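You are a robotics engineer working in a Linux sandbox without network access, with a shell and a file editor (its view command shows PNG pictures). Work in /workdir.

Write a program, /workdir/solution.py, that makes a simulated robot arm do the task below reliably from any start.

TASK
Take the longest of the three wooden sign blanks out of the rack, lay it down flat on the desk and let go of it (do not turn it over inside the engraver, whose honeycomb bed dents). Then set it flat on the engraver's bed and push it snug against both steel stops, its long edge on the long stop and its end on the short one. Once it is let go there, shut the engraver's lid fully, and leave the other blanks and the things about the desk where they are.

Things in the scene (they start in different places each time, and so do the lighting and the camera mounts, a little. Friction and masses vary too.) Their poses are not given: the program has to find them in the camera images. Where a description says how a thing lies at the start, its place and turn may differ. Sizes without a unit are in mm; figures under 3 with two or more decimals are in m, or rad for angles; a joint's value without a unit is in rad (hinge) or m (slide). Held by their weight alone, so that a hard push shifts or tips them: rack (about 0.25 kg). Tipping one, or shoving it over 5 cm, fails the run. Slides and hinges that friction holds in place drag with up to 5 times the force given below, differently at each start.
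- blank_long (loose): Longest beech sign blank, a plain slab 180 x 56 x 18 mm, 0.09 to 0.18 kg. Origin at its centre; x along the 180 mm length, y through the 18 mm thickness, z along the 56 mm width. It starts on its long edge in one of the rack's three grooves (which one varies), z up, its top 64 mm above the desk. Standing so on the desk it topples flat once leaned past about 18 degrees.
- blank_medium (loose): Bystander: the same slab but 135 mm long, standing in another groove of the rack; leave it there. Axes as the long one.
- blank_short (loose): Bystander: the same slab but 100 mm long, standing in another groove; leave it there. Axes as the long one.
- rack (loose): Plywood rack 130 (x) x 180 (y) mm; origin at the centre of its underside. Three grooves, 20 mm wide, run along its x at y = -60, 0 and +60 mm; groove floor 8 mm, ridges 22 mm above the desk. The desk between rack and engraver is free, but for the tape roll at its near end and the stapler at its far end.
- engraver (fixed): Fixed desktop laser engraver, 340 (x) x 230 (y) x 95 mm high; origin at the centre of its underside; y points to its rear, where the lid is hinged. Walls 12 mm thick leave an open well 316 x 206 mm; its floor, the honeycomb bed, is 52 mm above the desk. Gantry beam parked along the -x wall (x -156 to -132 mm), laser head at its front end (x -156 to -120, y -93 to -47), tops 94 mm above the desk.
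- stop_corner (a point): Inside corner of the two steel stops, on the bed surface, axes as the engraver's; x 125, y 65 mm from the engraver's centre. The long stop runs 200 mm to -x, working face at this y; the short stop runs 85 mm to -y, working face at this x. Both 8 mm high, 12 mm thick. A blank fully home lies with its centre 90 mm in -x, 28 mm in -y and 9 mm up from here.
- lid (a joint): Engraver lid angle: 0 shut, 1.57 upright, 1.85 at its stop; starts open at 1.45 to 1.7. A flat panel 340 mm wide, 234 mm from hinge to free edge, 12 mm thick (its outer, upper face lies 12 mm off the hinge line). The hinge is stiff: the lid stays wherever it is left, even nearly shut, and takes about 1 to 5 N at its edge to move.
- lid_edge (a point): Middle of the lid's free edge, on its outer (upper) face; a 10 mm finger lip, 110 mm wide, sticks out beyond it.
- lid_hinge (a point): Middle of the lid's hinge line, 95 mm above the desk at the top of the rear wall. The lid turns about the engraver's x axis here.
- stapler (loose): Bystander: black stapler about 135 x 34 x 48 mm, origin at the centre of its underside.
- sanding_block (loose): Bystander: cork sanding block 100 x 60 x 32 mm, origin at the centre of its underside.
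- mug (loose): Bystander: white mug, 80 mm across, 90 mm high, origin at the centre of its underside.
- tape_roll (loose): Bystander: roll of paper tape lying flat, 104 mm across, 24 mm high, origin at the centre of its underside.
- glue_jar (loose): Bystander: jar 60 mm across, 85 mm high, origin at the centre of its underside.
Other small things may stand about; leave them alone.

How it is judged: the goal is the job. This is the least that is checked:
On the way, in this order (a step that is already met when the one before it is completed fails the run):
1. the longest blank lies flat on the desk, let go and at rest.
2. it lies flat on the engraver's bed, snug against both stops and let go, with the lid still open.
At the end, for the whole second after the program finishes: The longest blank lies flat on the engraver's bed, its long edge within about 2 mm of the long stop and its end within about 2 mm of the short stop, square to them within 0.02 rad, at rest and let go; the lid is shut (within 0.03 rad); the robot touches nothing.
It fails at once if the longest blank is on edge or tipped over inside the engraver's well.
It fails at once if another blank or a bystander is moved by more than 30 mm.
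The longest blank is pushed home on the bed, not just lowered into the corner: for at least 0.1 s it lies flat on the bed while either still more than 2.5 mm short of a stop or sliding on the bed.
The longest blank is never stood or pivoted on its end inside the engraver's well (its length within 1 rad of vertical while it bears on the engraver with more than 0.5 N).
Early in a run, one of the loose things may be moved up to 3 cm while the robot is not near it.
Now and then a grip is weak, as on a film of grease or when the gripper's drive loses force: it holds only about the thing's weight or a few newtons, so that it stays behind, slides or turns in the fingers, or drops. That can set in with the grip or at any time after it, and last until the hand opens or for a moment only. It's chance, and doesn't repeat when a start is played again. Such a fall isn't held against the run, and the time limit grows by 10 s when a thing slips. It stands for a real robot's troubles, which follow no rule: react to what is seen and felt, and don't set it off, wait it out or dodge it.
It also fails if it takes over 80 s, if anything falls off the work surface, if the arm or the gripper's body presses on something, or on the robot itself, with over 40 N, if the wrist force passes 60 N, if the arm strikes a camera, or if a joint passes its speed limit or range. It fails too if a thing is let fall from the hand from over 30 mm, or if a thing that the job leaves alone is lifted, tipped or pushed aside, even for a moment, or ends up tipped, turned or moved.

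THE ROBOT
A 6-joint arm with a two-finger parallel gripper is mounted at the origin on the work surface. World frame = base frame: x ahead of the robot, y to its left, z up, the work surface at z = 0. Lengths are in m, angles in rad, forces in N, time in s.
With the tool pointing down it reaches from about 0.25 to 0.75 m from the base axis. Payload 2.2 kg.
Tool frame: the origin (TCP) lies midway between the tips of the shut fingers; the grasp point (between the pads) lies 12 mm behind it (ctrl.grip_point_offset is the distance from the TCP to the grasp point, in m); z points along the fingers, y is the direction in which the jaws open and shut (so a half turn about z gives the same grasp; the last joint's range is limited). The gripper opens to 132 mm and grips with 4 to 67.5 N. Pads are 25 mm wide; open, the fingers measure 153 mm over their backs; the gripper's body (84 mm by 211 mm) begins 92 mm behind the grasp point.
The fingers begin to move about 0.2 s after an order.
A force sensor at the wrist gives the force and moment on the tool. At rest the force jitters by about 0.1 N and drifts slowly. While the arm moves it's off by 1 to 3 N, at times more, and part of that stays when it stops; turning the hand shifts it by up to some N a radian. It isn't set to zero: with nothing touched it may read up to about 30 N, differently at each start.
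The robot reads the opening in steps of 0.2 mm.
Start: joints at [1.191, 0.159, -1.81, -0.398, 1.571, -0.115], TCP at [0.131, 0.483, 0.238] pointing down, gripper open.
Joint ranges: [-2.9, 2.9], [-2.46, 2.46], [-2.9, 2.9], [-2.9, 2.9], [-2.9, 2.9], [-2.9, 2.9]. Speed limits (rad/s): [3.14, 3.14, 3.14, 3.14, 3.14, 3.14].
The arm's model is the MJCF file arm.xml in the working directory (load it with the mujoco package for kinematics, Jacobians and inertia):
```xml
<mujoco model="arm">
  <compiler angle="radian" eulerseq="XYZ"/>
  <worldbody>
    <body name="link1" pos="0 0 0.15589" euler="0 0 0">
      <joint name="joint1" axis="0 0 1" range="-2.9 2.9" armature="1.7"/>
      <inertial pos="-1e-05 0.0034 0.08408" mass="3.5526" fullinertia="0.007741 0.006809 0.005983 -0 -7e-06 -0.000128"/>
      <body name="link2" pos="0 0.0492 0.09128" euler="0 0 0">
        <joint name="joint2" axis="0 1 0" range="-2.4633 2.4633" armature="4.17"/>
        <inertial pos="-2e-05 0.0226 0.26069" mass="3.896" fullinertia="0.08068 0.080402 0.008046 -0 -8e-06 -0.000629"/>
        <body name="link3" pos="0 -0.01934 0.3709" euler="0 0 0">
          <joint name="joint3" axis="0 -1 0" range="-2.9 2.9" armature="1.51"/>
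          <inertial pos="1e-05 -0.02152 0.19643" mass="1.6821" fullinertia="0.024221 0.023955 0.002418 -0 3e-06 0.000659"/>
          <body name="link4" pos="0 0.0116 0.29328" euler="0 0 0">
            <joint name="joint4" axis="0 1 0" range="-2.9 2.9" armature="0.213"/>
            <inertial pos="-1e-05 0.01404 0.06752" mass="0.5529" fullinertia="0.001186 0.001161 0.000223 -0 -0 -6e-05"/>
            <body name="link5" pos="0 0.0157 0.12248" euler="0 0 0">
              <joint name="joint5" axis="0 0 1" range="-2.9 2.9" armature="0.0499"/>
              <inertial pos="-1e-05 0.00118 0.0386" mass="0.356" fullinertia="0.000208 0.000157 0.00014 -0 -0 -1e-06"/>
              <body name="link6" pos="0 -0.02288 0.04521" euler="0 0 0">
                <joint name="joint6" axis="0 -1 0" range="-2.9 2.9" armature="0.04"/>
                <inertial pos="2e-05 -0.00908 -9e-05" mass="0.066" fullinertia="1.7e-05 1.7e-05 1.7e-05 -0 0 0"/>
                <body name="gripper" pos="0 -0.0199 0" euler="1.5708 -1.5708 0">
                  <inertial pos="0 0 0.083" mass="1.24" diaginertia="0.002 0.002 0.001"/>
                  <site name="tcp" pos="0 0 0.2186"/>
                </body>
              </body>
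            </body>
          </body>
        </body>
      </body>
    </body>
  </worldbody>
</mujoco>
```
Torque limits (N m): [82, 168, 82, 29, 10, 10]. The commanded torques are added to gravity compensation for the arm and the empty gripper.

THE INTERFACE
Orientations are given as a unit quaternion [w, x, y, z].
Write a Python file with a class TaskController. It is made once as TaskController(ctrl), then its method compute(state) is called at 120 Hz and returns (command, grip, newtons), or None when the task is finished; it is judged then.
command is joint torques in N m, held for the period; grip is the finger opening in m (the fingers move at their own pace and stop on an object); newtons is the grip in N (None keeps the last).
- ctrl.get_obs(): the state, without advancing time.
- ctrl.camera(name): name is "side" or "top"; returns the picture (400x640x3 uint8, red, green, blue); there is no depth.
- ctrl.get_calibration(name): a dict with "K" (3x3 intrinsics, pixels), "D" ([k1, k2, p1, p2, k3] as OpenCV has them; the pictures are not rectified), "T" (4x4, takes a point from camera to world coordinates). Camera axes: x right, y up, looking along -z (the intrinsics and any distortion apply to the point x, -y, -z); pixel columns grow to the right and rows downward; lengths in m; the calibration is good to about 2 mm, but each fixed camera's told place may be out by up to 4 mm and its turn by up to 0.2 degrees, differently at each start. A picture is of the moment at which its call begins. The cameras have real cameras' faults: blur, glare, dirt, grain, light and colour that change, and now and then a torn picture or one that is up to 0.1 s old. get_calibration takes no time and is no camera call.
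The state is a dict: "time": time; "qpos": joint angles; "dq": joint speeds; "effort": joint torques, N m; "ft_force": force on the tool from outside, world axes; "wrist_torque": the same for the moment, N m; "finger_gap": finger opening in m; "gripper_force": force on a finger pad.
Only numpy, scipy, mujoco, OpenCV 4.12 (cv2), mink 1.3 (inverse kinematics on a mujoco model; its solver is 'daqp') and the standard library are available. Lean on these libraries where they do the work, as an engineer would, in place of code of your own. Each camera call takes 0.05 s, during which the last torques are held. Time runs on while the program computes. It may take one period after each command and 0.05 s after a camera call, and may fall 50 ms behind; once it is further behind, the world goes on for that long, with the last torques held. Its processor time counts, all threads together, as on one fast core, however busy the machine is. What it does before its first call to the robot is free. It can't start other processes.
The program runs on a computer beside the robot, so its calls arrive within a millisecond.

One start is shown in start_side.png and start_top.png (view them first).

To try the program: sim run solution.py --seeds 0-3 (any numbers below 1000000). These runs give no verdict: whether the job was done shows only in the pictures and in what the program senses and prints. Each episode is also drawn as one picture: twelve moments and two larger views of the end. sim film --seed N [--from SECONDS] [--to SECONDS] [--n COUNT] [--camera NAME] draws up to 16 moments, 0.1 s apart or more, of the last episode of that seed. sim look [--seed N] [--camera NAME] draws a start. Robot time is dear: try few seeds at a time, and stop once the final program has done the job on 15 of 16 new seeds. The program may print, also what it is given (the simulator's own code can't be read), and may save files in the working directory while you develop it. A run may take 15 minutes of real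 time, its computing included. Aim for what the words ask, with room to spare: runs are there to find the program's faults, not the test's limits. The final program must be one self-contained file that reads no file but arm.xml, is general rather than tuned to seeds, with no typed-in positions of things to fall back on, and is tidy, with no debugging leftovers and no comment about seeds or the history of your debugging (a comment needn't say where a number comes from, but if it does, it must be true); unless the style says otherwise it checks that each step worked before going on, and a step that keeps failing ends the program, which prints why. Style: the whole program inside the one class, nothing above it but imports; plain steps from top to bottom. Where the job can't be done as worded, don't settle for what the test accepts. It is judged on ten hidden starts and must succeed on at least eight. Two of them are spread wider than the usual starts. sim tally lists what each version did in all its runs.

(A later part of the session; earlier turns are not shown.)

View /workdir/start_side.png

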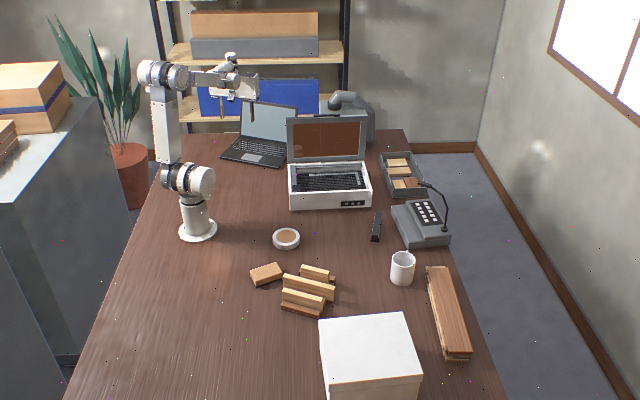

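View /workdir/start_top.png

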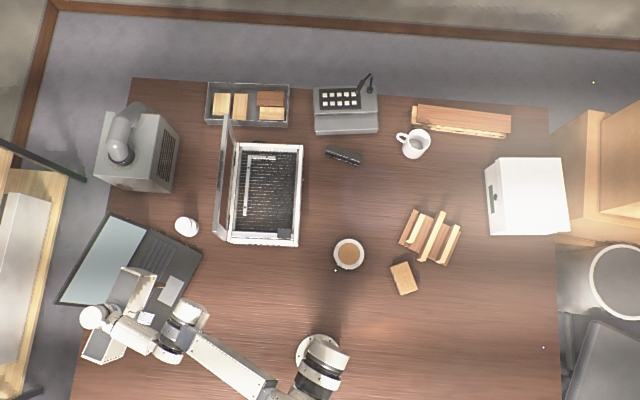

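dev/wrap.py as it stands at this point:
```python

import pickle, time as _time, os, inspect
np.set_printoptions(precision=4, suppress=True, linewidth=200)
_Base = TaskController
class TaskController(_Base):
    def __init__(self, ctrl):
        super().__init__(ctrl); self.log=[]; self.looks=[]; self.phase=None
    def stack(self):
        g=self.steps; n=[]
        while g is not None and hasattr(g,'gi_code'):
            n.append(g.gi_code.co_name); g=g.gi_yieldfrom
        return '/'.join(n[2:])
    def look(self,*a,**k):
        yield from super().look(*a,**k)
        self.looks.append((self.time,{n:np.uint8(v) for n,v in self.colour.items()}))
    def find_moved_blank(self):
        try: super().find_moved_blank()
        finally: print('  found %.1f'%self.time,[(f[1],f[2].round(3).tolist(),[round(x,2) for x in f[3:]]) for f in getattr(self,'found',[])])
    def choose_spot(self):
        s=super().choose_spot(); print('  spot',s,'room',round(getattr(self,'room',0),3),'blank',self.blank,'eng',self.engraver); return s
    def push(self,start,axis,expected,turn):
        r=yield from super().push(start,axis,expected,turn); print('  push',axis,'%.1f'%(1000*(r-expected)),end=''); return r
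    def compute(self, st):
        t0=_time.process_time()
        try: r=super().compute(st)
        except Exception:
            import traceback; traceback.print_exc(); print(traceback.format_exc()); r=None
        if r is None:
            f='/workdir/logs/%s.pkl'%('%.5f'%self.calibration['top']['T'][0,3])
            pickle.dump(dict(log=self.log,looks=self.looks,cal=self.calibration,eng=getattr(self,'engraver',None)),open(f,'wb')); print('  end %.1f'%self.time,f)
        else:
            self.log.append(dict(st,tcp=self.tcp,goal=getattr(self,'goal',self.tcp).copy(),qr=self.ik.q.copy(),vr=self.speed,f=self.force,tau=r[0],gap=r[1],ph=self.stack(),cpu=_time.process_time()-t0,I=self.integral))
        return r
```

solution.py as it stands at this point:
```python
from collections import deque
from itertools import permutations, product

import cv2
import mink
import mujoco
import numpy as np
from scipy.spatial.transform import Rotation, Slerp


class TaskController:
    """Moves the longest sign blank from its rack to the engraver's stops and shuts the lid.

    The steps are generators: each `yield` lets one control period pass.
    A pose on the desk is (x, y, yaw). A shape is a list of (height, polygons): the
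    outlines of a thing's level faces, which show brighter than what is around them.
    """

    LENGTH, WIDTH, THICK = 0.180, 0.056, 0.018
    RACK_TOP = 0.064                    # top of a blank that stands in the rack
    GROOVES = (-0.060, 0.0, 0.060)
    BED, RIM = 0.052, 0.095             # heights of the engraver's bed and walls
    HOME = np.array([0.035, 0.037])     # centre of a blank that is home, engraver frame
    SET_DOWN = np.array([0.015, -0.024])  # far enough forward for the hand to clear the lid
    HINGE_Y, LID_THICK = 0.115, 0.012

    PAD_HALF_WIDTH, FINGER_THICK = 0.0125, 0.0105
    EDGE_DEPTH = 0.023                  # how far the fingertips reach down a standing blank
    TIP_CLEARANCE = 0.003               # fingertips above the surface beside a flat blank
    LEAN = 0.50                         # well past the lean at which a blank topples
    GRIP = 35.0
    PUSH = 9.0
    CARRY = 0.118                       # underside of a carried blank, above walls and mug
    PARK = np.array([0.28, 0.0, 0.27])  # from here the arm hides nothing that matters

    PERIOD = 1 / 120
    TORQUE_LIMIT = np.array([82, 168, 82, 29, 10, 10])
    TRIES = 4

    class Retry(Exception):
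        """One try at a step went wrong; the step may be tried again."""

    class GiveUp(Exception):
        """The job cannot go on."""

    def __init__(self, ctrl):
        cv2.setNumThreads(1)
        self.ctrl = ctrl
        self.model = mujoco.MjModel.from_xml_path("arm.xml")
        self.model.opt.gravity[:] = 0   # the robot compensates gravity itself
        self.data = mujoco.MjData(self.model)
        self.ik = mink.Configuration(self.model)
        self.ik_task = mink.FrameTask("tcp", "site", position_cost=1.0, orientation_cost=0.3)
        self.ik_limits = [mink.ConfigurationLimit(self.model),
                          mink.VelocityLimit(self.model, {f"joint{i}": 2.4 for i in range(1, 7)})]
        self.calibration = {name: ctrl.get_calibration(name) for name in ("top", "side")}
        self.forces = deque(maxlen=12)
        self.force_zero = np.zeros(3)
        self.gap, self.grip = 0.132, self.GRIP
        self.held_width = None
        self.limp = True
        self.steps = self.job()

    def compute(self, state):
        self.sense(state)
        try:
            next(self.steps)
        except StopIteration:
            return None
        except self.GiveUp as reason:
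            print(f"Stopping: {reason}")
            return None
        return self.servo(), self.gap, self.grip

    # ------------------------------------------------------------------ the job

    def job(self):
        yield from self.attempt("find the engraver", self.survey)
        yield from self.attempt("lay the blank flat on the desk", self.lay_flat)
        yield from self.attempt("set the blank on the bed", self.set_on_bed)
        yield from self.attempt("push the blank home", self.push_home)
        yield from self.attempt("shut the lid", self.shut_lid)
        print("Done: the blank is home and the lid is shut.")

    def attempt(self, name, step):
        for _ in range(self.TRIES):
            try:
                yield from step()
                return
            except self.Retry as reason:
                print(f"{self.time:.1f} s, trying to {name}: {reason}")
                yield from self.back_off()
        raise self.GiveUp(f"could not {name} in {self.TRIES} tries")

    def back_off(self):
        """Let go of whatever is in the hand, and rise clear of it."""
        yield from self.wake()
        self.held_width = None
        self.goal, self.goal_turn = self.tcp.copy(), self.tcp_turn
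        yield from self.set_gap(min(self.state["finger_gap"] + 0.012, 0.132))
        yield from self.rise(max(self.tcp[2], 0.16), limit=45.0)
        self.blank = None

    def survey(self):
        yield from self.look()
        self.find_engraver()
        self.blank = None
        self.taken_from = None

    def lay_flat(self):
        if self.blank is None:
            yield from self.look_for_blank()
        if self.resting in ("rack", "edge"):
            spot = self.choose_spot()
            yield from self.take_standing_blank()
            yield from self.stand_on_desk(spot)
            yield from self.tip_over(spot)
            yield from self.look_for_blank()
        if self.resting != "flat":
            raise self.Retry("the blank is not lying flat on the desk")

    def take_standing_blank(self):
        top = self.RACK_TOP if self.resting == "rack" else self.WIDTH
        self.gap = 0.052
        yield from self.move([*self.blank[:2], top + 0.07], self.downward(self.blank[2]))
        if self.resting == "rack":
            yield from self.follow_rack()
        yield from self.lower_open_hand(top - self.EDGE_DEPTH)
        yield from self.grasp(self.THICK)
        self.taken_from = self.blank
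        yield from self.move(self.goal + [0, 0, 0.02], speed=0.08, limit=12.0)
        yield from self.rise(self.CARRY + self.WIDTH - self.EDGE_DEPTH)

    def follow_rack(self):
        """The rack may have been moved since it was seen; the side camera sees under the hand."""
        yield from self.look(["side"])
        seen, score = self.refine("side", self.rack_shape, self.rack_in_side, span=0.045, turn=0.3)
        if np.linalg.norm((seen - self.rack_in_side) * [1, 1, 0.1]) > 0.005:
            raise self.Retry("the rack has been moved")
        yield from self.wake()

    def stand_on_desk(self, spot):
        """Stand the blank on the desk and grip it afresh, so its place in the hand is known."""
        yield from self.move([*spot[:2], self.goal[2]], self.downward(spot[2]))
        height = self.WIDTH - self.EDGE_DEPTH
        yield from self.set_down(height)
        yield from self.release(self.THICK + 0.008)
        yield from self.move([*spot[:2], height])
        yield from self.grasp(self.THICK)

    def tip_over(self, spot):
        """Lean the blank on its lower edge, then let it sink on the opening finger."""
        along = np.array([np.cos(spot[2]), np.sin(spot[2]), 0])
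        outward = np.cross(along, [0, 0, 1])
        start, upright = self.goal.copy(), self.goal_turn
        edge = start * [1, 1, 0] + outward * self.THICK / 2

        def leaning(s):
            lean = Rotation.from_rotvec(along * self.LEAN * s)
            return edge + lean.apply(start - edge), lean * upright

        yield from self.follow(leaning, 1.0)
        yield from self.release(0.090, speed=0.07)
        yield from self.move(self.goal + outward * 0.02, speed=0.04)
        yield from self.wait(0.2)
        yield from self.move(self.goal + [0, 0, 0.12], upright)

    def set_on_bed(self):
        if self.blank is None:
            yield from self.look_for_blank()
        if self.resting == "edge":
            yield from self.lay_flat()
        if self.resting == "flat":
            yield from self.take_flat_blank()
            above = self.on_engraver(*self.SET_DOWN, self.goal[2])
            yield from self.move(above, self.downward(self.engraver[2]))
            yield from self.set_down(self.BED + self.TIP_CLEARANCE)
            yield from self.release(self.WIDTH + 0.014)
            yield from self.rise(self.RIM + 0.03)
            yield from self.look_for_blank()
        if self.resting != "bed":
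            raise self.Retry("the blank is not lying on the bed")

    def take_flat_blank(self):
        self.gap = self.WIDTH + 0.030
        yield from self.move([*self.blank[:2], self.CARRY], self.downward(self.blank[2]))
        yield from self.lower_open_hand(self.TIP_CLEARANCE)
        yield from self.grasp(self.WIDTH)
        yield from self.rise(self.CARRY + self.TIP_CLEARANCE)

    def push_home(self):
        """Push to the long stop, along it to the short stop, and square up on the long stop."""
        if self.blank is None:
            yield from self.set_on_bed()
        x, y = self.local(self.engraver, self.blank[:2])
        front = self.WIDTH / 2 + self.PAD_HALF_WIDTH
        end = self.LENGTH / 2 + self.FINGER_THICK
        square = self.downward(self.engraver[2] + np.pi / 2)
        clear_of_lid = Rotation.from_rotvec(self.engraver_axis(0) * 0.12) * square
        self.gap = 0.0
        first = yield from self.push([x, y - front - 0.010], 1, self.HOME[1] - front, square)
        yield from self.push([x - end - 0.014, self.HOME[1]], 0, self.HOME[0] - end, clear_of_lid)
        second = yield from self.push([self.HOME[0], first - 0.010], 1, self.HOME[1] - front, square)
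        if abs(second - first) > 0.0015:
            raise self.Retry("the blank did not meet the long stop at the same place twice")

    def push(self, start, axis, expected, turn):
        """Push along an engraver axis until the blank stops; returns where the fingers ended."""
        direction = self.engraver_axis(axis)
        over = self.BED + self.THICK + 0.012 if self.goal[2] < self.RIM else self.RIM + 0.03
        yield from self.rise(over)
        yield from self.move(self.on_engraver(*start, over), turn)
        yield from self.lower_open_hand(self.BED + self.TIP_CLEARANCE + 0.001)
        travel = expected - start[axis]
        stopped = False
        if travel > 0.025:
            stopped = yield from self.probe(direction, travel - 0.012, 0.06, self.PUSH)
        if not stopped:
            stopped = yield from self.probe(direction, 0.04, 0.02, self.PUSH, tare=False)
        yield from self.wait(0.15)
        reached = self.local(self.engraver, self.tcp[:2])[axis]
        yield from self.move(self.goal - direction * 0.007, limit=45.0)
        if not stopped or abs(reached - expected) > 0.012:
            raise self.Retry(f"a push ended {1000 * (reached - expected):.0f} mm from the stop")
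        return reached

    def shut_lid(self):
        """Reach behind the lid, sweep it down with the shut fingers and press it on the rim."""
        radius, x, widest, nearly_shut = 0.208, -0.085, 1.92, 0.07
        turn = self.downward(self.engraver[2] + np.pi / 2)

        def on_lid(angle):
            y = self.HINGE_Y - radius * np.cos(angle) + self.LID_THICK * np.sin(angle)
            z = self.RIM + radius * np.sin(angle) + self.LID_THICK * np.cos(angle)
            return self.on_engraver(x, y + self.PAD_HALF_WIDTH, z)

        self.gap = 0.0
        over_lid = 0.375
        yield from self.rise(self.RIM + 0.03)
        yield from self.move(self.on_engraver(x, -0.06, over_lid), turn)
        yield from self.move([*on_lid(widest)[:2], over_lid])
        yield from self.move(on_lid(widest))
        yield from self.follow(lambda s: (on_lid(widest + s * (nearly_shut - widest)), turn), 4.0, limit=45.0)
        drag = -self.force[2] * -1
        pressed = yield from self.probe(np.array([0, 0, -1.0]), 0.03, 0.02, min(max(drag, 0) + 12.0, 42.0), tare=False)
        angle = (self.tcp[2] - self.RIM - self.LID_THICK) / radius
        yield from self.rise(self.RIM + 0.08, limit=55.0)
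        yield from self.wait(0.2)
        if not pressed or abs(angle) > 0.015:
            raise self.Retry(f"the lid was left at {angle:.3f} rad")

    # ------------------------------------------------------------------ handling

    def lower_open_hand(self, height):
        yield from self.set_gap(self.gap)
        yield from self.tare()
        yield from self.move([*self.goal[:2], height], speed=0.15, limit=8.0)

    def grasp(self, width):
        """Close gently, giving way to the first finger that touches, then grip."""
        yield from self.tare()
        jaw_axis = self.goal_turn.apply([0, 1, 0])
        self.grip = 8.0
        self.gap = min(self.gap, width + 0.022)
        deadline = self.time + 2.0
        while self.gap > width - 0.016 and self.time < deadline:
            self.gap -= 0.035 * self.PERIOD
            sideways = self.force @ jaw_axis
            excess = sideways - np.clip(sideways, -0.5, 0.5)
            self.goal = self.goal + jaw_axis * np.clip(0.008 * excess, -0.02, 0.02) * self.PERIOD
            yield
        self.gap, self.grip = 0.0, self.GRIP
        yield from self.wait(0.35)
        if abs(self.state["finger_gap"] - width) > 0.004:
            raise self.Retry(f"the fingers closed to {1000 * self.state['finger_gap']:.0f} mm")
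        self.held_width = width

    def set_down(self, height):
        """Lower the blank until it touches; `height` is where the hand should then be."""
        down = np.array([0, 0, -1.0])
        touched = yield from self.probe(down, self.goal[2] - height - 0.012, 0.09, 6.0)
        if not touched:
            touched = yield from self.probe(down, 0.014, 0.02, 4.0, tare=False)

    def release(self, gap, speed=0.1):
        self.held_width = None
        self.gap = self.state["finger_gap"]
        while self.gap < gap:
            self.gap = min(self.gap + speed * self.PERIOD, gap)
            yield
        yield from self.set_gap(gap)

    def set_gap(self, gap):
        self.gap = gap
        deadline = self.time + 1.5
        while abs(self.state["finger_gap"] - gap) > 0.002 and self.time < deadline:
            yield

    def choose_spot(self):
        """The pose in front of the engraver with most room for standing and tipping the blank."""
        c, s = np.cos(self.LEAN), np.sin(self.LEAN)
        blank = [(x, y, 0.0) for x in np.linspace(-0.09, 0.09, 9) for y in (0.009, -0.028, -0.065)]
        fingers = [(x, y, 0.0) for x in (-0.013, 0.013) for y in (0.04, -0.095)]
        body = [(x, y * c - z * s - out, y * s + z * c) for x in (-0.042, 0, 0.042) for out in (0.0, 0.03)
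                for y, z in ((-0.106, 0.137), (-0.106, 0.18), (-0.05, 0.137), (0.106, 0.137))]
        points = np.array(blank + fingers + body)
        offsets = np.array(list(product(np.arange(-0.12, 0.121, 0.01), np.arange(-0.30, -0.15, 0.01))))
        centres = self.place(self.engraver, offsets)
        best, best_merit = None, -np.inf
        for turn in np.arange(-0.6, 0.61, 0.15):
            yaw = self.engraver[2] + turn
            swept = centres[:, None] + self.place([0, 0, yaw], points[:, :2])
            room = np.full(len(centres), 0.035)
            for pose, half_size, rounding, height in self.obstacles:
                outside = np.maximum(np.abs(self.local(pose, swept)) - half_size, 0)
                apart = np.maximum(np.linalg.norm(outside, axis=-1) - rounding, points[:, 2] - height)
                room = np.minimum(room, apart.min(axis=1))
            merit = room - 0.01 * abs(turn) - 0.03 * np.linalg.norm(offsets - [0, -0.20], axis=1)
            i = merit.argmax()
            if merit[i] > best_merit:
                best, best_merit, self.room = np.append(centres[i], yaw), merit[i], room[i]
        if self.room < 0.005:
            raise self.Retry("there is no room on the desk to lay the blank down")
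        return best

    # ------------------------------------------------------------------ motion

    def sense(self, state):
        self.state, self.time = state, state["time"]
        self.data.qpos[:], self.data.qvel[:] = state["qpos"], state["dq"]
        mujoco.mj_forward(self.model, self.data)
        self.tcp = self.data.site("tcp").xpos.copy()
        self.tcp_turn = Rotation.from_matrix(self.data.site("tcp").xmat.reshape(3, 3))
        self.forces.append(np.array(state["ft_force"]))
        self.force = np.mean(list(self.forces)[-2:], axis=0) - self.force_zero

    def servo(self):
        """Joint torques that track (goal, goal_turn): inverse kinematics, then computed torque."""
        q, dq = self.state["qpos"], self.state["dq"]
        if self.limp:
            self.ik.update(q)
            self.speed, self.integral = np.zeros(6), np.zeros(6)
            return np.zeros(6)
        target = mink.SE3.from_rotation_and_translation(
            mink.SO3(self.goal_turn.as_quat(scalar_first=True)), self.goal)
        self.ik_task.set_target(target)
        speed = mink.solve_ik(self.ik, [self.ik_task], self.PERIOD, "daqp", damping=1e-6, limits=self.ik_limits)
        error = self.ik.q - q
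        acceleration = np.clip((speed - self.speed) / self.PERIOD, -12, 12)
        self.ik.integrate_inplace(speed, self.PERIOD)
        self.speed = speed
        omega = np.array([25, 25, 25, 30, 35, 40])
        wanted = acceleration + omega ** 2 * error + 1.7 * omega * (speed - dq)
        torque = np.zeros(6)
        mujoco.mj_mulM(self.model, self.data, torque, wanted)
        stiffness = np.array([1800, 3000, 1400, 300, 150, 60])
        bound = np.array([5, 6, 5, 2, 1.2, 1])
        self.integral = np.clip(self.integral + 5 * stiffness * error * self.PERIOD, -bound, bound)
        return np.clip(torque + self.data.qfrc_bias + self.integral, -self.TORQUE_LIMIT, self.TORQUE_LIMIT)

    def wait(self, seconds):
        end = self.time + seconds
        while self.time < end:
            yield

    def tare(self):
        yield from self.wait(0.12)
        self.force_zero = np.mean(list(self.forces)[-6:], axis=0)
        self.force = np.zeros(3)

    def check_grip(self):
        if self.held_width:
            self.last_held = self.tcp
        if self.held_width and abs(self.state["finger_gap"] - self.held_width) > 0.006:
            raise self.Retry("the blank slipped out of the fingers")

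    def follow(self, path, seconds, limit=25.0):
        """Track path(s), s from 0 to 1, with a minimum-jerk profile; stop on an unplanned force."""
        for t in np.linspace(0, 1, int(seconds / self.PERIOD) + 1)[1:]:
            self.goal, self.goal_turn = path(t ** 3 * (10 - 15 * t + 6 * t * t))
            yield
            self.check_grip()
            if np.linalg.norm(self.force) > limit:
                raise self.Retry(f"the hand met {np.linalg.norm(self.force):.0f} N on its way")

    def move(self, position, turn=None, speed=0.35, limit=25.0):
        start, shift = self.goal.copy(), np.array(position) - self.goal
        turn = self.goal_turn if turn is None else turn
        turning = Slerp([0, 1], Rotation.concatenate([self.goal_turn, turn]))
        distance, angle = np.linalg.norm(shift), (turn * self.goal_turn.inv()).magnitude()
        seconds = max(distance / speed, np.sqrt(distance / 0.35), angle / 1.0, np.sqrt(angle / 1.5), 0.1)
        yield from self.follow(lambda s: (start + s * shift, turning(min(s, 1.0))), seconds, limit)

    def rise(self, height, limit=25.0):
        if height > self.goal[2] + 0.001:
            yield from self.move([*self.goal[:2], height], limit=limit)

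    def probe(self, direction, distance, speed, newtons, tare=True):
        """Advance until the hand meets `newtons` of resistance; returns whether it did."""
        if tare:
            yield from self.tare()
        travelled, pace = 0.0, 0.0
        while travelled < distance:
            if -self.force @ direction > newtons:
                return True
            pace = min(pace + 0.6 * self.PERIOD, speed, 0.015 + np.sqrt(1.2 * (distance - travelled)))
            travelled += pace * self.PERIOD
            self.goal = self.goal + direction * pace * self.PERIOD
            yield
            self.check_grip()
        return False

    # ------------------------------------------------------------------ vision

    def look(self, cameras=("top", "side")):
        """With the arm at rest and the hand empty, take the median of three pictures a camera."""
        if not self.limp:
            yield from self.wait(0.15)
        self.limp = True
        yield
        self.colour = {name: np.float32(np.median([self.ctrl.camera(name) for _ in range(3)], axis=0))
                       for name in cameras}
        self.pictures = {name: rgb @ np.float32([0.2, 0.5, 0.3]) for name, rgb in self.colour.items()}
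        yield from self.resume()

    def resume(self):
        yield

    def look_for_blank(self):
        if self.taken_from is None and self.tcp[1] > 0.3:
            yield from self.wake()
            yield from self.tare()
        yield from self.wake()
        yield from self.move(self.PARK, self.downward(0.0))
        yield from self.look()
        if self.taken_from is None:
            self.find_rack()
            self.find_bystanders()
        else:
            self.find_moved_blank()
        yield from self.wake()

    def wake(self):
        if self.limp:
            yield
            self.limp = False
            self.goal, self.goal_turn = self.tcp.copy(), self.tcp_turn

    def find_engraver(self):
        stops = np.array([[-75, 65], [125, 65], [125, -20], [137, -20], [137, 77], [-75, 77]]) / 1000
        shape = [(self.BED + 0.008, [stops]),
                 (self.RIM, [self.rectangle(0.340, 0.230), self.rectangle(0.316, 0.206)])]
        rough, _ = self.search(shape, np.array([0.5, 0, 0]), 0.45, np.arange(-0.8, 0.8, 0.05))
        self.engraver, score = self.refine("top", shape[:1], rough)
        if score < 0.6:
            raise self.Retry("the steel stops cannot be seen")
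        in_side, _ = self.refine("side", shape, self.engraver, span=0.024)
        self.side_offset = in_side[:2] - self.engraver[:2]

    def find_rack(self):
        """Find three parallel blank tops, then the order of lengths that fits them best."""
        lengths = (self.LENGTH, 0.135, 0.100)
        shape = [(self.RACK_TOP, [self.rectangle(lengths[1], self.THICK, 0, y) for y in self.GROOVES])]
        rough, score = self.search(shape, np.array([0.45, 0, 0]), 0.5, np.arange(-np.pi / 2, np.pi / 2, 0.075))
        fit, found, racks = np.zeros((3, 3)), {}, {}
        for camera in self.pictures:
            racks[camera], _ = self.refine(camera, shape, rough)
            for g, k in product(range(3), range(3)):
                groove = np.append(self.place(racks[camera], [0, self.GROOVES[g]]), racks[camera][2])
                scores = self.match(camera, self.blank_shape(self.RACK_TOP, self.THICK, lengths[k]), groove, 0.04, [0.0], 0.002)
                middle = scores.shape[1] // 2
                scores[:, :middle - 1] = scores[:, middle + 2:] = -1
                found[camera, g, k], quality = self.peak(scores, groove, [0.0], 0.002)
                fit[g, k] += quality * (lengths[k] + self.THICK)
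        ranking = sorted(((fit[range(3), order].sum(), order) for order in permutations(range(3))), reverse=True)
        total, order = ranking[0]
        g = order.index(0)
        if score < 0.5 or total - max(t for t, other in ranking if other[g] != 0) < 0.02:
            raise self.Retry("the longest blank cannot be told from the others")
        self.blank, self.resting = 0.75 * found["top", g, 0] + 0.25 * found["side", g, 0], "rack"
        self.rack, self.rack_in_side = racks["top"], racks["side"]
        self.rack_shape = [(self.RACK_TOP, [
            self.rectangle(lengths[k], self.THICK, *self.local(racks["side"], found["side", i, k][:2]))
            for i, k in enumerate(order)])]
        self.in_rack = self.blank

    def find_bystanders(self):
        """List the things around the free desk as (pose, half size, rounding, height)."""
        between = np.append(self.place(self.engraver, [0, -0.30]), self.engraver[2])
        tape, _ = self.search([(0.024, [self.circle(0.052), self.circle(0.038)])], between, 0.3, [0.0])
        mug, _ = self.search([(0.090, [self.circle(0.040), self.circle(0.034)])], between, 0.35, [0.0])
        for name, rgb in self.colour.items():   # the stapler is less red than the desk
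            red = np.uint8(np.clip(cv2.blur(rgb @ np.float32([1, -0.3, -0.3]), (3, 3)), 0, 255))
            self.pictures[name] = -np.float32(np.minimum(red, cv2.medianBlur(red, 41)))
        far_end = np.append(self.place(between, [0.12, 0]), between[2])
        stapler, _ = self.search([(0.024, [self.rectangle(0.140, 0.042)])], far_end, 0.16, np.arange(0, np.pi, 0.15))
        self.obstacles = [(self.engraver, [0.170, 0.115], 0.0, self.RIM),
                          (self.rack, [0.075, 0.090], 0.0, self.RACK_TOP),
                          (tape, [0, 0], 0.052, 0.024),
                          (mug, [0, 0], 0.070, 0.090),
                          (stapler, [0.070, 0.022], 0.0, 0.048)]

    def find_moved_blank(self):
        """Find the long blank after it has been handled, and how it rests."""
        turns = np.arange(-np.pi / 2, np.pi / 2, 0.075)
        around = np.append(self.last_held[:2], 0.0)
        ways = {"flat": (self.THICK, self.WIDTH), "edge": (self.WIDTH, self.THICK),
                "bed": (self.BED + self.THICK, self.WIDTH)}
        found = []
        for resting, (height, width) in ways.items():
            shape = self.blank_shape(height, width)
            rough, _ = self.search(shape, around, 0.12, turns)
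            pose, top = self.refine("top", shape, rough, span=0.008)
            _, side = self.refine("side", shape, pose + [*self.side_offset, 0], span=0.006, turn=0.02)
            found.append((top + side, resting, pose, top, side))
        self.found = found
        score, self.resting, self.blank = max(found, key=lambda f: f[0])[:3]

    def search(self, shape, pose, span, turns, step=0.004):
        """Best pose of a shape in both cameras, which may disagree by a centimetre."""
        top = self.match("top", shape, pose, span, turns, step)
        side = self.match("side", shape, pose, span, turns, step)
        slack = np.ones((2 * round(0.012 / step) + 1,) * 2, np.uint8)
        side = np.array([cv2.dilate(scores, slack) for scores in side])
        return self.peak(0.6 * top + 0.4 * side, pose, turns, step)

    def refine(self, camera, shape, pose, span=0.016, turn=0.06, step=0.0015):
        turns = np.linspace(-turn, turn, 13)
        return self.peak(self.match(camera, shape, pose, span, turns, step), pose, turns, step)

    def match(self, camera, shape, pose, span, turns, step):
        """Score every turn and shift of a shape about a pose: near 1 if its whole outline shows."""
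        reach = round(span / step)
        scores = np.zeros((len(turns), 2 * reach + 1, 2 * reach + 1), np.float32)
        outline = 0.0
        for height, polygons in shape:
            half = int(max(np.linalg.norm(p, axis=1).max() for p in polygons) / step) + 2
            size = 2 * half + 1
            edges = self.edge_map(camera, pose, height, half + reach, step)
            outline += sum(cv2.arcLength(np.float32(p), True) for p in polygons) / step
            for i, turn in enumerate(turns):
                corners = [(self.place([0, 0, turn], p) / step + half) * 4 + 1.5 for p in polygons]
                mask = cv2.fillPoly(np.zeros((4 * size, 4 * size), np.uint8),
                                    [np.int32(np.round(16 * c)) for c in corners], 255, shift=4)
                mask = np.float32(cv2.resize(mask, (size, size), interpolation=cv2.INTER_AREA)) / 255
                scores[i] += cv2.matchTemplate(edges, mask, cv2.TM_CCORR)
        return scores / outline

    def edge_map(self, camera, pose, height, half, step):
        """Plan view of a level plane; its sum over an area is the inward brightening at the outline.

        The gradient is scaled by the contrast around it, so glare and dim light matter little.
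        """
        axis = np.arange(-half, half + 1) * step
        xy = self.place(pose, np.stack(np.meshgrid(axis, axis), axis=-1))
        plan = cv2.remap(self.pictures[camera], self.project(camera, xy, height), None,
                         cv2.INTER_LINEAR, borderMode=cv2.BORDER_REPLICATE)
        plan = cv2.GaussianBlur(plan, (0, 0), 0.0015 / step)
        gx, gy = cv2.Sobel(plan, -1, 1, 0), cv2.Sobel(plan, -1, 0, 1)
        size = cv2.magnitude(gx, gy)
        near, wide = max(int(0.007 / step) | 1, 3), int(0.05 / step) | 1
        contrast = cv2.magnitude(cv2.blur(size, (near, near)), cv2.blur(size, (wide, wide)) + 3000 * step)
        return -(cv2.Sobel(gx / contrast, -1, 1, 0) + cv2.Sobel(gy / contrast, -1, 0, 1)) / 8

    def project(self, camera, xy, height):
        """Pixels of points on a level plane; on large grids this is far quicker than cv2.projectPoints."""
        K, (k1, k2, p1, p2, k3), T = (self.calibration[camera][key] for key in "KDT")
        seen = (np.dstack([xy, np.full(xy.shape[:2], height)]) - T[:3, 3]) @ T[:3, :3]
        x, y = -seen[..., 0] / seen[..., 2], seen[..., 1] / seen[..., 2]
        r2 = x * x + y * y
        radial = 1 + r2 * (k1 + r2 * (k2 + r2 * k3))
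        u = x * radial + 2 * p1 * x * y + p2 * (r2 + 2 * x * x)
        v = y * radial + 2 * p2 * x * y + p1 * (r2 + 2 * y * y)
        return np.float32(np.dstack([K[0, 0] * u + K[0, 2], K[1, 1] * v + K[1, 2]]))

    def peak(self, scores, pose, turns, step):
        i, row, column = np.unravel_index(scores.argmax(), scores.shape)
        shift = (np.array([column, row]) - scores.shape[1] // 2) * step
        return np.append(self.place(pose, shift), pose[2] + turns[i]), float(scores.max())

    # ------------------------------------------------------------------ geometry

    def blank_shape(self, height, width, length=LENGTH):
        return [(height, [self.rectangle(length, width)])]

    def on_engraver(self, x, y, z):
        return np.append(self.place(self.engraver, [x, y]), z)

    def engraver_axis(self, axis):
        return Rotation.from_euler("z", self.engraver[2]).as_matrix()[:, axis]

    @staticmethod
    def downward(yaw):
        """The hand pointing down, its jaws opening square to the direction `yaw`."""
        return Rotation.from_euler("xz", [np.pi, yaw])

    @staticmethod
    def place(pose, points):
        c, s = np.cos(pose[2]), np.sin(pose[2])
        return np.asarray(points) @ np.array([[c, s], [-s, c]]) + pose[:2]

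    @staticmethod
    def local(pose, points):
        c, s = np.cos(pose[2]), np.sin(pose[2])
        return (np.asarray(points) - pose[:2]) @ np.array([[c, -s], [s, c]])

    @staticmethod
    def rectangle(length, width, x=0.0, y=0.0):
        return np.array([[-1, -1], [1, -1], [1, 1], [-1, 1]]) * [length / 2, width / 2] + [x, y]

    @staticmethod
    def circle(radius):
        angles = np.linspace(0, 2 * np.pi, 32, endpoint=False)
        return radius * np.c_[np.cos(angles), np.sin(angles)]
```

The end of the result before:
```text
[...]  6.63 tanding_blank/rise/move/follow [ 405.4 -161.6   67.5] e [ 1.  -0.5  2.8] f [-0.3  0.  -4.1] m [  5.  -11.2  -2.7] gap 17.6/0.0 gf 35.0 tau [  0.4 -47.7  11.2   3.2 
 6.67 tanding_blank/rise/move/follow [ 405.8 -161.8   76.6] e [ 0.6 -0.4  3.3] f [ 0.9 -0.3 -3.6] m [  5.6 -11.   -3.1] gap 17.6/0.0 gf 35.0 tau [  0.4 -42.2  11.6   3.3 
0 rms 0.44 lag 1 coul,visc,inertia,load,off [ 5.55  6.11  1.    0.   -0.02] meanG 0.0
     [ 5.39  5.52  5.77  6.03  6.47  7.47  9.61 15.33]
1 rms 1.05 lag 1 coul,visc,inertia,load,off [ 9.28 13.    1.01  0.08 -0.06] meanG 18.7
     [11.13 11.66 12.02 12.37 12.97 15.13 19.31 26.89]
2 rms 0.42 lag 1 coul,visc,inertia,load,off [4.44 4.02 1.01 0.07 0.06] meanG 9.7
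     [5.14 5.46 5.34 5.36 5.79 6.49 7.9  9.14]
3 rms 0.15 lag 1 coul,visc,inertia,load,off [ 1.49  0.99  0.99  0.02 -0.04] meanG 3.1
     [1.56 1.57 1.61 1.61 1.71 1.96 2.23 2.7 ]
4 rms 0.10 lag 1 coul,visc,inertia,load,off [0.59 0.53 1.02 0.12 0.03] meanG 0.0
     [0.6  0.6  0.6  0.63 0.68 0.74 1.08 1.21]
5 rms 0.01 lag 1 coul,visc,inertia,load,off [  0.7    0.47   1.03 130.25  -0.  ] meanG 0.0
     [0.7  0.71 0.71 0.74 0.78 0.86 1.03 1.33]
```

```bash
cd /workdir; python3 - <<'E'
s=open('solution.py').read()
a=s.index('    PERIOD = 1 / 120'); b=s.index('    # ------------------------------------------------------------------ vision')
mid='''    PERIOD = 1 / 120
    TORQUE_LIMIT = np.array([82, 168, 82, 29, 10, 10])
    BANDWIDTH = np.array([25, 25, 25, 30, 35, 40])
    DRY_FRICTION = np.array([5.5, 11.0, 5.1, 1.55, 0.6, 0.7])   # both measured on the arm
    VISCOUS_FRICTION = np.array([6.0, 13.0, 4.0, 1.0, 0.5, 0.5])
    TRIES = 4

    class Retry(Exception):
        """One try at a step went wrong; the step may be tried again."""

    class GiveUp(Exception):
        """The job cannot go on."""

    def __init__(self, ctrl):
        cv2.setNumThreads(1)
        self.ctrl = ctrl
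        self.model = mujoco.MjModel.from_xml_path("arm.xml")
        self.model.opt.gravity[:] = 0   # the robot compensates gravity itself
        self.data = mujoco.MjData(self.model)
        self.ik = mink.Configuration(self.model)
        self.ik_task = mink.FrameTask("tcp", "site", position_cost=1.0, orientation_cost=0.3)
        self.ik_limits = [mink.ConfigurationLimit(self.model),
                          mink.VelocityLimit(self.model, {f"joint{i}": 2.4 for i in range(1, 7)})]
        self.calibration = {name: ctrl.get_calibration(name) for name in ("top", "side")}
        self.forces = deque(maxlen=8)
        self.force_zero = np.zeros(3)
        self.gap, self.grip = 0.132, self.GRIP
        self.braked = False         # no torque: joint friction holds the arm while it looks
        self.blank = None           # pose of the long blank, while it is known
        self.held_width = None      # size of the blank between the fingers, while it is held
        self.aloft = False          # whether the held blank is off its support
        self.last_held = None       # where the hand last had the blank
        self.steps = self.job()

    def compute(self, state):
        self.sense(state)
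        try:
            next(self.steps)
        except StopIteration:
            return None
        except self.GiveUp as reason:
            print(f"Stopping: {reason}")
            return None
        return self.servo(), self.gap, self.grip

    # ------------------------------------------------------------------ the job

    def job(self):
        self.halt()
        yield from self.tare()
        yield from self.attempt("find the engraver", self.survey)
        yield from self.attempt("lay the blank flat on the desk", self.lay_flat)
        yield from self.attempt("set the blank on the bed", self.set_on_bed)
        yield from self.attempt("push the blank home", self.push_home)
        yield from self.attempt("shut the lid", self.shut_lid)
        print("Done: the blank is home and the lid is shut.")

    def attempt(self, name, step):
        for earlier_tries in range(self.TRIES):
            try:
                if earlier_tries:
                    yield from self.back_off()
                yield from step()
                return
            except self.Retry as reason:
                print(f"{self.state['time']:.1f} s, trying to {name}: {reason}")
        raise self.GiveUp(f"could not {name} in {self.TRIES} tries")

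    def back_off(self):
        """Put down whatever is still in the hand, and rise clear."""
        self.blank = None
        if self.held_width and self.aloft:
            yield from self.move(self.goal + [0, 0, 0.03], limit=50.0)
            yield from self.move([*self.spot[:2], self.goal[2]], self.downward(self.spot[2]))
            yield from self.set_down(self.TIP_CLEARANCE)
        if self.held_width:
            yield from self.release(self.held_width + 0.012)
        yield from self.rise(self.CARRY + 0.03, limit=50.0)

    def survey(self):
        yield from self.look()
        self.find_engraver()

    def lay_flat(self):
        if self.blank is None:
            yield from self.look_for_blank()
        if self.resting != "desk":
            yield from self.take_blank()
            yield from self.put_on_desk()
            if self.across == self.THICK:
                yield from self.tip_over()
            yield from self.look_for_blank()
        if self.resting != "desk":
            raise self.Retry("the blank is not lying flat on the desk")

    def set_on_bed(self):
        if self.blank is None:
            yield from self.look_for_blank()
        if self.resting not in ("desk", "well", "bed"):
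            yield from self.lay_flat()
        if self.resting != "bed":
            yield from self.take_blank()
            yield from self.move(self.on_engraver(*self.SET_DOWN, self.goal[2]), self.downward(self.engraver[2]))
            yield from self.set_down(self.BED + self.TIP_CLEARANCE)
            yield from self.release(self.WIDTH + 0.014)
            yield from self.rise(self.RIM + 0.03)
            yield from self.look_for_blank()
        if self.resting != "bed":
            raise self.Retry("the blank is not lying square on the bed")

    def push_home(self):
        """Push to the long stop, along it to the short stop, and square up on the long stop."""
        if self.blank is None:
            yield from self.set_on_bed()
        x, y = self.local(self.engraver, self.blank[:2])
        front = self.WIDTH / 2 + self.PAD_HALF_WIDTH
        end = self.LENGTH / 2 + self.FINGER_THICK
        square = self.downward(self.engraver[2] + np.pi / 2)
        clear_of_lid = Rotation.from_rotvec(self.engraver_axis(0) * 0.12) * square
        self.gap = 0.0
        first = yield from self.push([x, y - front - 0.011], 1, self.HOME[1] - front, square)
        yield from self.push([x - end - 0.016, self.HOME[1]], 0, self.HOME[0] - end, clear_of_lid)
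        second = yield from self.push([self.HOME[0], first - 0.010], 1, self.HOME[1] - front, square)
        if abs(second - first) > 0.0015:
            raise self.Retry("the blank did not meet the long stop at the same place twice")

    def shut_lid(self):
        """Reach behind the lid, sweep it down with the shut fingers and press it on the rim."""
        radius, x, widest, nearly_shut, over_lid = 0.208, -0.085, 1.92, 0.05, 0.375
        turn = self.downward(self.engraver[2] + np.pi / 2)

        def on_lid(angle):
            y = self.HINGE_Y - radius * np.cos(angle) + self.LID_THICK * np.sin(angle)
            z = self.RIM + radius * np.sin(angle) + self.LID_THICK * np.cos(angle)
            return self.on_engraver(x, y + self.PAD_HALF_WIDTH, z)

        self.gap = 0.0
        yield from self.rise(self.RIM + 0.03)
        yield from self.move(self.on_engraver(x, -0.06, over_lid), turn)
        yield from self.move([*on_lid(widest)[:2], over_lid])
        yield from self.move(on_lid(widest))
        yield from self.tare()
        yield from self.follow(lambda s: (on_lid(widest + s * (nearly_shut - widest)), turn), 4.0, limit=45.0)
        yield from self.probe(self.DOWN, 0.004, 0.015, 40.0)
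        hinge_drag = max(self.force[2], 0.0)
        pressed = yield from self.probe(self.DOWN, 0.015, 0.010, min(hinge_drag + 10.0, 42.0))
        angle = (self.tcp[2] - self.RIM - self.LID_THICK) / radius
        yield from self.rise(self.RIM + 0.08, limit=55.0)
        yield from self.wait(0.2)
        if not pressed or abs(angle) > 0.015:
            raise self.Retry(f"the lid was left at {angle:.3f} rad")

    # ------------------------------------------------------------------ handling

    def take_blank(self):
        """Grip the blank from above across its upper face, and lift it to carrying height."""
        standing = self.across == self.THICK
        depth = self.EDGE_DEPTH if standing else self.THICK - self.TIP_CLEARANCE
        self.gap = self.across + (0.016 if self.resting == "well" else 0.032)
        yield from self.move([*self.blank[:2], max(self.top + 0.07, self.CARRY)], self.downward(self.blank[2]))
        if self.last_held is None:
            yield from self.check_rack_unmoved()
        yield from self.lower_empty_hand(self.top - depth)
        yield from self.grasp(self.across)
        yield from self.move(self.goal + [0, 0, 0.018], limit=12.0)
        self.aloft = True
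        yield from self.rise(self.CARRY + (self.WIDTH if standing else self.THICK) - depth)

    def put_on_desk(self):
        standing = self.across == self.THICK
        height = self.WIDTH - self.EDGE_DEPTH if standing else self.TIP_CLEARANCE
        yield from self.move([*self.spot[:2], self.goal[2]], self.downward(self.spot[2]))
        yield from self.set_down(height)
        yield from self.release(self.across + 0.008)
        yield from self.move([*self.spot[:2], height if standing else self.CARRY])

    def tip_over(self):
        """Grip the standing blank afresh, lean it over, and let it sink on the opening finger."""
        yield from self.grasp(self.THICK)
        along = np.array([np.cos(self.spot[2]), np.sin(self.spot[2]), 0])
        outward = np.cross(along, [0, 0, 1])
        start, upright = self.goal.copy(), self.goal_turn
        edge = start * [1, 1, 0] + outward * self.THICK / 2

        def leaning(s):
            lean = Rotation.from_rotvec(along * self.LEAN * s)
            just_off_desk = [0, 0, 0.0015 * np.sin(np.pi * s ** 0.5) + 0.0005 * s]
            return edge + lean.apply(start - edge) + just_off_desk, lean * upright

        yield from self.follow(leaning, 1.1)
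        yield from self.release(0.092, speed=0.07)
        yield from self.move(self.goal + outward * 0.02, speed=0.04)
        yield from self.wait(0.2)
        yield from self.move(self.goal + [0, 0, 0.12], upright)

    def push(self, start, axis, expected, turn):
        """Push along an engraver axis until the blank stops; returns where the fingers ended."""
        direction = self.engraver_axis(axis)
        over = self.BED + self.THICK + 0.014 if self.goal[2] < self.RIM else self.RIM + 0.03
        yield from self.rise(over)
        yield from self.move(self.on_engraver(*start, over), turn)
        yield from self.lower_empty_hand(self.BED + self.TIP_CLEARANCE + 0.001)
        yield from self.tare()
        stopped = yield from self.probe(direction, expected - start[axis] - 0.012, 0.06, self.PUSH)
        if not stopped:
            stopped = yield from self.probe(direction, 0.028, 0.02, self.PUSH)
        yield from self.wait(0.15)
        reached = self.local(self.engraver, self.tcp[:2])[axis]
        yield from self.move(self.goal - direction * 0.007, limit=45.0)
        if not stopped or abs(reached - expected) > 0.013:
            raise self.Retry(f"a push ended {1000 * (reached - expected):.0f} mm from the stop")
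        return reached

    def lower_empty_hand(self, height):
        yield from self.await_gap()
        yield from self.tare()
        yield from self.move([*self.goal[:2], height], speed=0.12, limit=8.0)

    def grasp(self, width):
        """Close gently, giving way to the first finger that touches; regrip if the grip is weak."""
        jaw_axis = self.goal_turn.apply([0, 1, 0])
        for _ in range(self.TRIES):
            yield from self.tare()
            self.gap, self.grip = min(self.gap, width + 0.024), 8.0
            while self.gap > width - 0.012:
                self.gap -= 0.04 * self.PERIOD
                sideways = self.force @ jaw_axis
                excess = sideways - np.clip(sideways, -0.5, 0.5)
                self.goal = self.goal + jaw_axis * np.clip(0.008 * excess, -0.02, 0.02) * self.PERIOD
                yield
            self.gap, self.grip = 0.0, self.GRIP
            yield from self.wait(0.25)
            self.last_held, closed_to = self.tcp, self.state["finger_gap"]
            if abs(closed_to - width) > 0.004:
                yield from self.release(max(closed_to, width) + 0.012)
                raise self.Retry(f"the fingers closed to {1000 * closed_to:.0f} mm")
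            if self.state["gripper_force"] > 0.6 * self.GRIP:
                self.held_width, self.aloft = width, False
                return
            print(f"{self.state['time']:.1f} s: the grip is weak, gripping again")
            yield from self.release(width + 0.012)
        raise self.Retry("the grip stays weak")

    def set_down(self, height):
        """Lower the blank until it touches; `height` is where the hand should then be."""
        yield from self.tare()
        touched = yield from self.probe(self.DOWN, self.goal[2] - height - 0.006, 0.08, 6.0)
        if not touched:
            yield from self.probe(self.DOWN, 0.0075, 0.015, 5.0)
        self.aloft = False

    def release(self, gap, speed=0.1):
        self.held_width = None
        self.gap = self.state["finger_gap"]
        while self.gap < gap:
            self.gap = min(self.gap + speed * self.PERIOD, gap)
            yield
        yield from self.await_gap()

    def await_gap(self):
        deadline = self.state["time"] + 2.0
        while abs(self.state["finger_gap"] - self.gap) > 0.002:
            if self.state["time"] > deadline:
                raise self.Retry("the fingers do not reach their opening")
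            yield

    def check_grip(self):
        if self.held_width:
            self.last_held = self.tcp
            if abs(self.state["finger_gap"] - self.held_width) > 0.006:
                self.held_width = None
                self.halt()
                raise self.Retry("the blank slipped out of the fingers")

''' + s[s.index('    def choose_spot(self):'):s.index('    # ------------------------------------------------------------------ motion')] + '''    # ------------------------------------------------------------------ motion

    def sense(self, state):
        self.state = state
        self.data.qpos[:], self.data.qvel[:] = state["qpos"], state["dq"]
        mujoco.mj_forward(self.model, self.data)
        self.tcp = self.data.site("tcp").xpos.copy()
        self.forces.append(np.array(state["ft_force"]))
        self.force = np.mean(list(self.forces)[-2:], axis=0) - self.force_zero

    def halt(self):
        """Make the hand's present pose the goal."""
        self.goal = self.tcp.copy()
        self.goal_turn = Rotation.from_matrix(self.data.site("tcp").xmat.reshape(3, 3))
        self.ik.update(self.state["qpos"])
        self.speed, self.integral = np.zeros(6), np.zeros(6)

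    def servo(self):
        """Joint torques that track (goal, goal_turn): inverse kinematics, then computed torque."""
        if self.braked:
            return np.zeros(6)
        error = self.ik.q - self.state["qpos"]
        self.ik_task.set_target(mink.SE3.from_rotation_and_translation(
            mink.SO3(self.goal_turn.as_quat(scalar_first=True)), self.goal))
        speed = mink.solve_ik(self.ik, [self.ik_task], self.PERIOD, "daqp", damping=1e-6, limits=self.ik_limits)
        self.ik.integrate_inplace(speed, self.PERIOD)
        acceleration = np.clip((speed - self.speed) / self.PERIOD, -12, 12)
        acceleration += self.BANDWIDTH ** 2 * error + 1.7 * self.BANDWIDTH * (self.speed - self.state["dq"])
        self.speed = speed
        torque = np.zeros(6)
        mujoco.mj_mulM(self.model, self.data, torque, acceleration)
        friction = 0.85 * self.DRY_FRICTION * np.tanh((speed + 5 * error) / 0.01) + self.VISCOUS_FRICTION * speed
        bound = 0.5 * self.DRY_FRICTION
        self.integral = np.clip(self.integral + 1000 * self.DRY_FRICTION * error * self.PERIOD, -bound, bound)
        torque += self.data.qfrc_bias + friction + self.integral
        return np.clip(torque, -self.TORQUE_LIMIT, self.TORQUE_LIMIT)

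    def wait(self, seconds):
        for _ in range(round(seconds / self.PERIOD)):
            yield

    def tare(self):
        yield from self.wait(0.15)
        self.force_zero = np.mean(self.forces, axis=0)
        self.force = np.zeros(3)

    def follow(self, path, seconds, limit=25.0):
        """Track path(s), s from 0 to 1, with a minimum-jerk profile; stop on an unplanned force."""
        for t in np.linspace(0, 1, int(seconds / self.PERIOD) + 1)[1:]:
            self.goal, self.goal_turn = path(min(t ** 3 * (10 - 15 * t + 6 * t * t), 1.0))
            yield
            self.check_grip()
            if np.linalg.norm(self.force) > limit:
                self.halt()
                raise self.Retry(f"the hand met {np.linalg.norm(self.force):.0f} N on its way")

    def move(self, position, turn=None, speed=0.35, limit=25.0):
        start, shift = self.goal.copy(), np.array(position) - self.goal
        turn = self.goal_turn if turn is None else turn
        turning = Slerp([0, 1], Rotation.concatenate([self.goal_turn, turn]))
        distance, angle = np.linalg.norm(shift), (turn * self.goal_turn.inv()).magnitude()
        briskness = 0.22 if self.held_width else 0.32
        seconds = max(distance / speed, np.sqrt(distance / briskness), angle, np.sqrt(angle / 1.5), 0.1)
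        yield from self.follow(lambda s: (start + s * shift, turning(s)), seconds, limit)

    def rise(self, height, limit=25.0):
        if height > self.goal[2] + 0.001:
            yield from self.move([*self.goal[:2], height], limit=limit)

    def probe(self, direction, distance, speed, newtons):
        """Advance until the hand meets `newtons` of resistance; returns whether it did."""
        travelled, pace = 0.0, 0.0
        while travelled < distance:
            if -self.force @ direction > newtons:
                return True
            pace = min(pace + 0.5 * self.PERIOD, speed, 0.005 + np.sqrt(0.6 * (distance - travelled)))
            travelled += pace * self.PERIOD
            self.goal = self.goal + direction * pace * self.PERIOD
            yield
            self.check_grip()
        return False

'''
s=s[:a]+mid+s[b:]
s=s.replace('''    PERIOD = 1 / 120''','''    DOWN = np.array([0.0, 0.0, -1.0])

    PERIOD = 1 / 120''').replace('matters\n\n    DOWN','matters\n    DOWN')
a=s.index('    def look(self'); b=s.index('    def find_engraver')
s=s[:a]+'''    def look(self):
        """Bring the arm to rest and take the median of three pictures with each camera."""
        yield from self.wait(0.1)
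        self.braked = True
        yield
        self.colour = {name: np.float32(np.median([self.ctrl.camera(name) for _ in range(3)], axis=0))
                       for name in self.calibration}
        self.pictures = {name: rgb @ np.float32([0.2, 0.5, 0.3]) for name, rgb in self.colour.items()}
        self.braked = False

    def look_for_blank(self):
        """Sets `blank`, the height `top` and width `across` of its upper face, and `resting`."""
        yield from self.move(self.PARK, self.downward(0.0))
        yield from self.look()
        if self.last_held is None:
            self.find_rack()
            self.find_bystanders()
            self.spot = self.choose_spot()
        else:
            self.find_moved_blank()

    def check_rack_unmoved(self):
        """The side camera sees under the hovering hand whether the blank is still where it was."""
        yield from self.look()
        reach = 20
        before = self.blank_in_side[reach + 42:-reach - 42, reach:-reach]
        now = self.edge_map("side", self.blank, self.RACK_TOP, 75, 0.002)[42:-42]
        scores = cv2.matchTemplate(now, before, cv2.TM_CCORR_NORMED)
        if np.abs(np.array(cv2.minMaxLoc(scores)[3]) - reach).max() > 1:
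            raise self.Retry("the blank has been moved since it was seen")

'''+s[b:]
s=s.replace('''        self.side_offset = in_side[:2] - self.engraver[:2]
''','''        self.side_offset = in_side[:2] - self.engraver[:2]
''')
a=s.index('        self.blank, self.resting = 0.75'); b=s.index('    def find_bystanders')
s=s[:a]+'''        self.rack = racks["top"]
        self.blank = 0.75 * found["top", g, 0] + 0.25 * found["side", g, 0]
        self.top, self.across, self.resting = self.RACK_TOP, self.THICK, "rack"
        self.blank_in_side = self.edge_map("side", self.blank, self.RACK_TOP, 75, 0.002)

'''+s[b:]
s=s.replace('''        for name, rgb in self.colour.items():   # the stapler''','''        for name, rgb in self.colour.items():   # the stapler''')
a=s.index('    def find_moved_blank'); b=s.index('    def search')
s=s[:a]+'''    def find_moved_blank(self):
        """Find the blank near where the hand last had it, trying each way it may have come to rest."""
        turns = np.arange(-np.pi / 2, np.pi / 2, 0.075)
        around = np.append(self.last_held[:2], 0.0)
        ways = [(self.WIDTH, top) for top in (self.THICK, 0.036, 0.053, self.BED + self.THICK, 0.084, 0.098, 0.113)]
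        ways += [(self.THICK, top) for top in (self.WIDTH, self.RACK_TOP, 0.078)]
        found = []
        for across, top in ways:
            shape = self.blank_shape(top, across)
            rough, _ = self.search(shape, around, 0.12, turns)
            pose, in_top = self.refine("top", shape, rough, span=0.008)
            _, in_side = self.refine("side", shape, pose + [*self.side_offset, 0], span=0.0045, turn=0.02)
            found.append((in_top + in_side, pose, across, top, in_top, in_side))
        self.found = sorted(found, key=lambda f: -f[0])
        score, self.blank, self.across, self.top = self.found[0][:4]
        x, y = self.local(self.engraver, self.blank[:2])
        if abs(x) < 0.158 and abs(y) < 0.103:
            askew = abs(self.blank[2] - self.engraver[2])
            self.resting = "bed" if askew < 0.2 and y > -0.040 else "well"
        else:
            self.resting = "desk" if self.top == self.THICK else "other"

'''+s[b:]
s=s.replace("self.GRIP\n        self.braked","self.GRIP\n        self.braked")
open('solution.py','w').write(s)
w=open('dev/wrap.py').read()
w=w.replace("self.time","self.state['time']").replace("[(f[1],f[2].round(3).tolist(),[round(x,2) for x in f[3:]]) for f in getattr(self,'found',[])]","[(f[1].round(3).tolist(),[round(x,3) for x in f[2:]]) for f in getattr(self,'found',[])[:2]],self.resting")
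w=w.replace("self.looks.append((self.state['time'],","self.looks.append((self.state['time'],self.last_held,")
open('dev/wrap.py','w').write(w)
E
cat > dev/armsim.py <<'E'
import sys; sys.path.insert(0,'/workdir')
import os; os.chdir('/workdir')
from solution import *
np.set_printoptions(precision=2,suppress=True)
class C:
    def get_calibration(s,n): return {}
for scale in (0.6,0.8,1,1.4):
    class T(TaskController):
        def job(s):
            s.halt()
            for p,y in (([.28,0,.27],0),([.5,-.3,.13],.4),([.5,-.3,.04],.4),([.5,-.3,.058],.4),([.55,.2,.13],1.5),([.55,.2,.06],1.5)):
                E.clear(); yield from s.move(p,s.downward(y)); e0=np.linalg.norm(s.tcp-s.goal); m=max(E)
                yield from s.wait(.15); e1=np.linalg.norm(s.tcp-s.goal);V.clear(); yield from s.wait(.6)
                print(scale,np.array([m,e0,e1,np.linalg.norm(s.tcp-s.goal)])*1000,np.abs(V).max(0)*100)
    t=T(C());m=mujoco.MjModel.from_xml_path('arm.xml');m.opt.gravity[:]=0;m.opt.timestep=1/960;m.opt.noslip_iterations=5
    m.dof_frictionloss[:]=t.DRY_FRICTION*scale;m.dof_damping[:]=t.VISCOUS_FRICTION*scale;d=mujoco.MjData(m);d.qpos[:]=[1.191,.159,-1.81,-.398,1.571,-.115]
    E=[];V=[];last=np.zeros(6);g=None
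    while True:
        r=t.compute(dict(time=d.time,qpos=d.qpos.copy(),dq=d.qvel+np.random.randn(6)*4e-4,ft_force=np.zeros(3)))
        if r is None: break
        if g is not None: E.append(np.linalg.norm(g-t.tcp))
        g=t.goal.copy();V.append(d.qvel.copy())
        d.qfrc_applied[:]=last;last=r[0];mujoco.mj_step(m,d,8)
E
python3 dev/armsim.py
```

```text
0.6 [1.97 0.33 0.3  0.26] [0.   0.11 0.   0.21 0.   0.  ]
0.6 [1.11 0.56 0.42 0.42] [0.   0.   0.   0.   0.   0.61]
0.6 [1.25 0.49 0.29 0.22] [0.09 0.   0.   0.   0.   0.  ]
0.6 [2.38 2.21 1.03 0.55] [0.   0.   0.13 0.6  0.   0.  ]
0.6 [1.24 0.48 0.48 0.44] [0.   0.   0.15 0.   0.   0.  ]
0.6 [1.04 0.51 0.27 0.18] [0.1  0.   0.   0.   0.   0.17]
0.8 [0.76 0.44 0.44 0.23] [0.3 0.  0.  0.  0.  0. ]
0.8 [0.68 0.53 0.53 0.43] [0.   0.22 0.25 0.   0.   0.  ]
0.8 [1.02 0.56 0.56 0.37] [0.07 0.14 0.   0.27 0.   0.  ]
0.8 [1.53 1.44 0.54 0.34] [0.   0.27 0.   0.33 0.   0.  ]
0.8 [1.19 0.43 0.43 0.38] [0.17 0.   0.   0.   0.   0.  ]
0.8 [0.85 0.46 0.46 0.31] [0.   0.13 0.   0.   0.   0.  ]
1 [0.51 0.44 0.44 0.41] [0.22 0.   0.   0.   0.   0.  ]
1 [1.12 0.31 0.31 0.31] [0. 0. 0. 0. 0. 0.]
1 [0.78 0.42 0.42 0.42] [0. 0. 0. 0. 0. 0.]
1 [0.93 0.87 0.66 0.48] [0.   0.37 0.31 0.   0.   0.  ]
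1 [1.88 0.21 0.21 0.21] [0. 0. 0. 0. 0. 0.]
1 [0.75 0.43 0.43 0.38] [0.   0.15 0.   0.   0.   0.  ]
1.4 [2.11 0.7  0.7  0.7 ] [0. 0. 0. 0. 0. 0.]
1.4 [1.99 0.45 0.37 0.37] [0. 0. 0. 0. 0. 0.]
1.4 [1.35 0.19 0.19 0.19] [0. 0. 0. 0. 0. 0.]
1.4 [1.57 1.35 0.95 0.71] [0.   0.   0.57 0.11 0.   0.  ]
1.4 [2.59 0.21 0.21 0.21] [0. 0. 0. 0. 0. 0.]
1.4 [1.32 0.15 0.15 0.16] [0. 0. 0. 0. 0. 0.]
```

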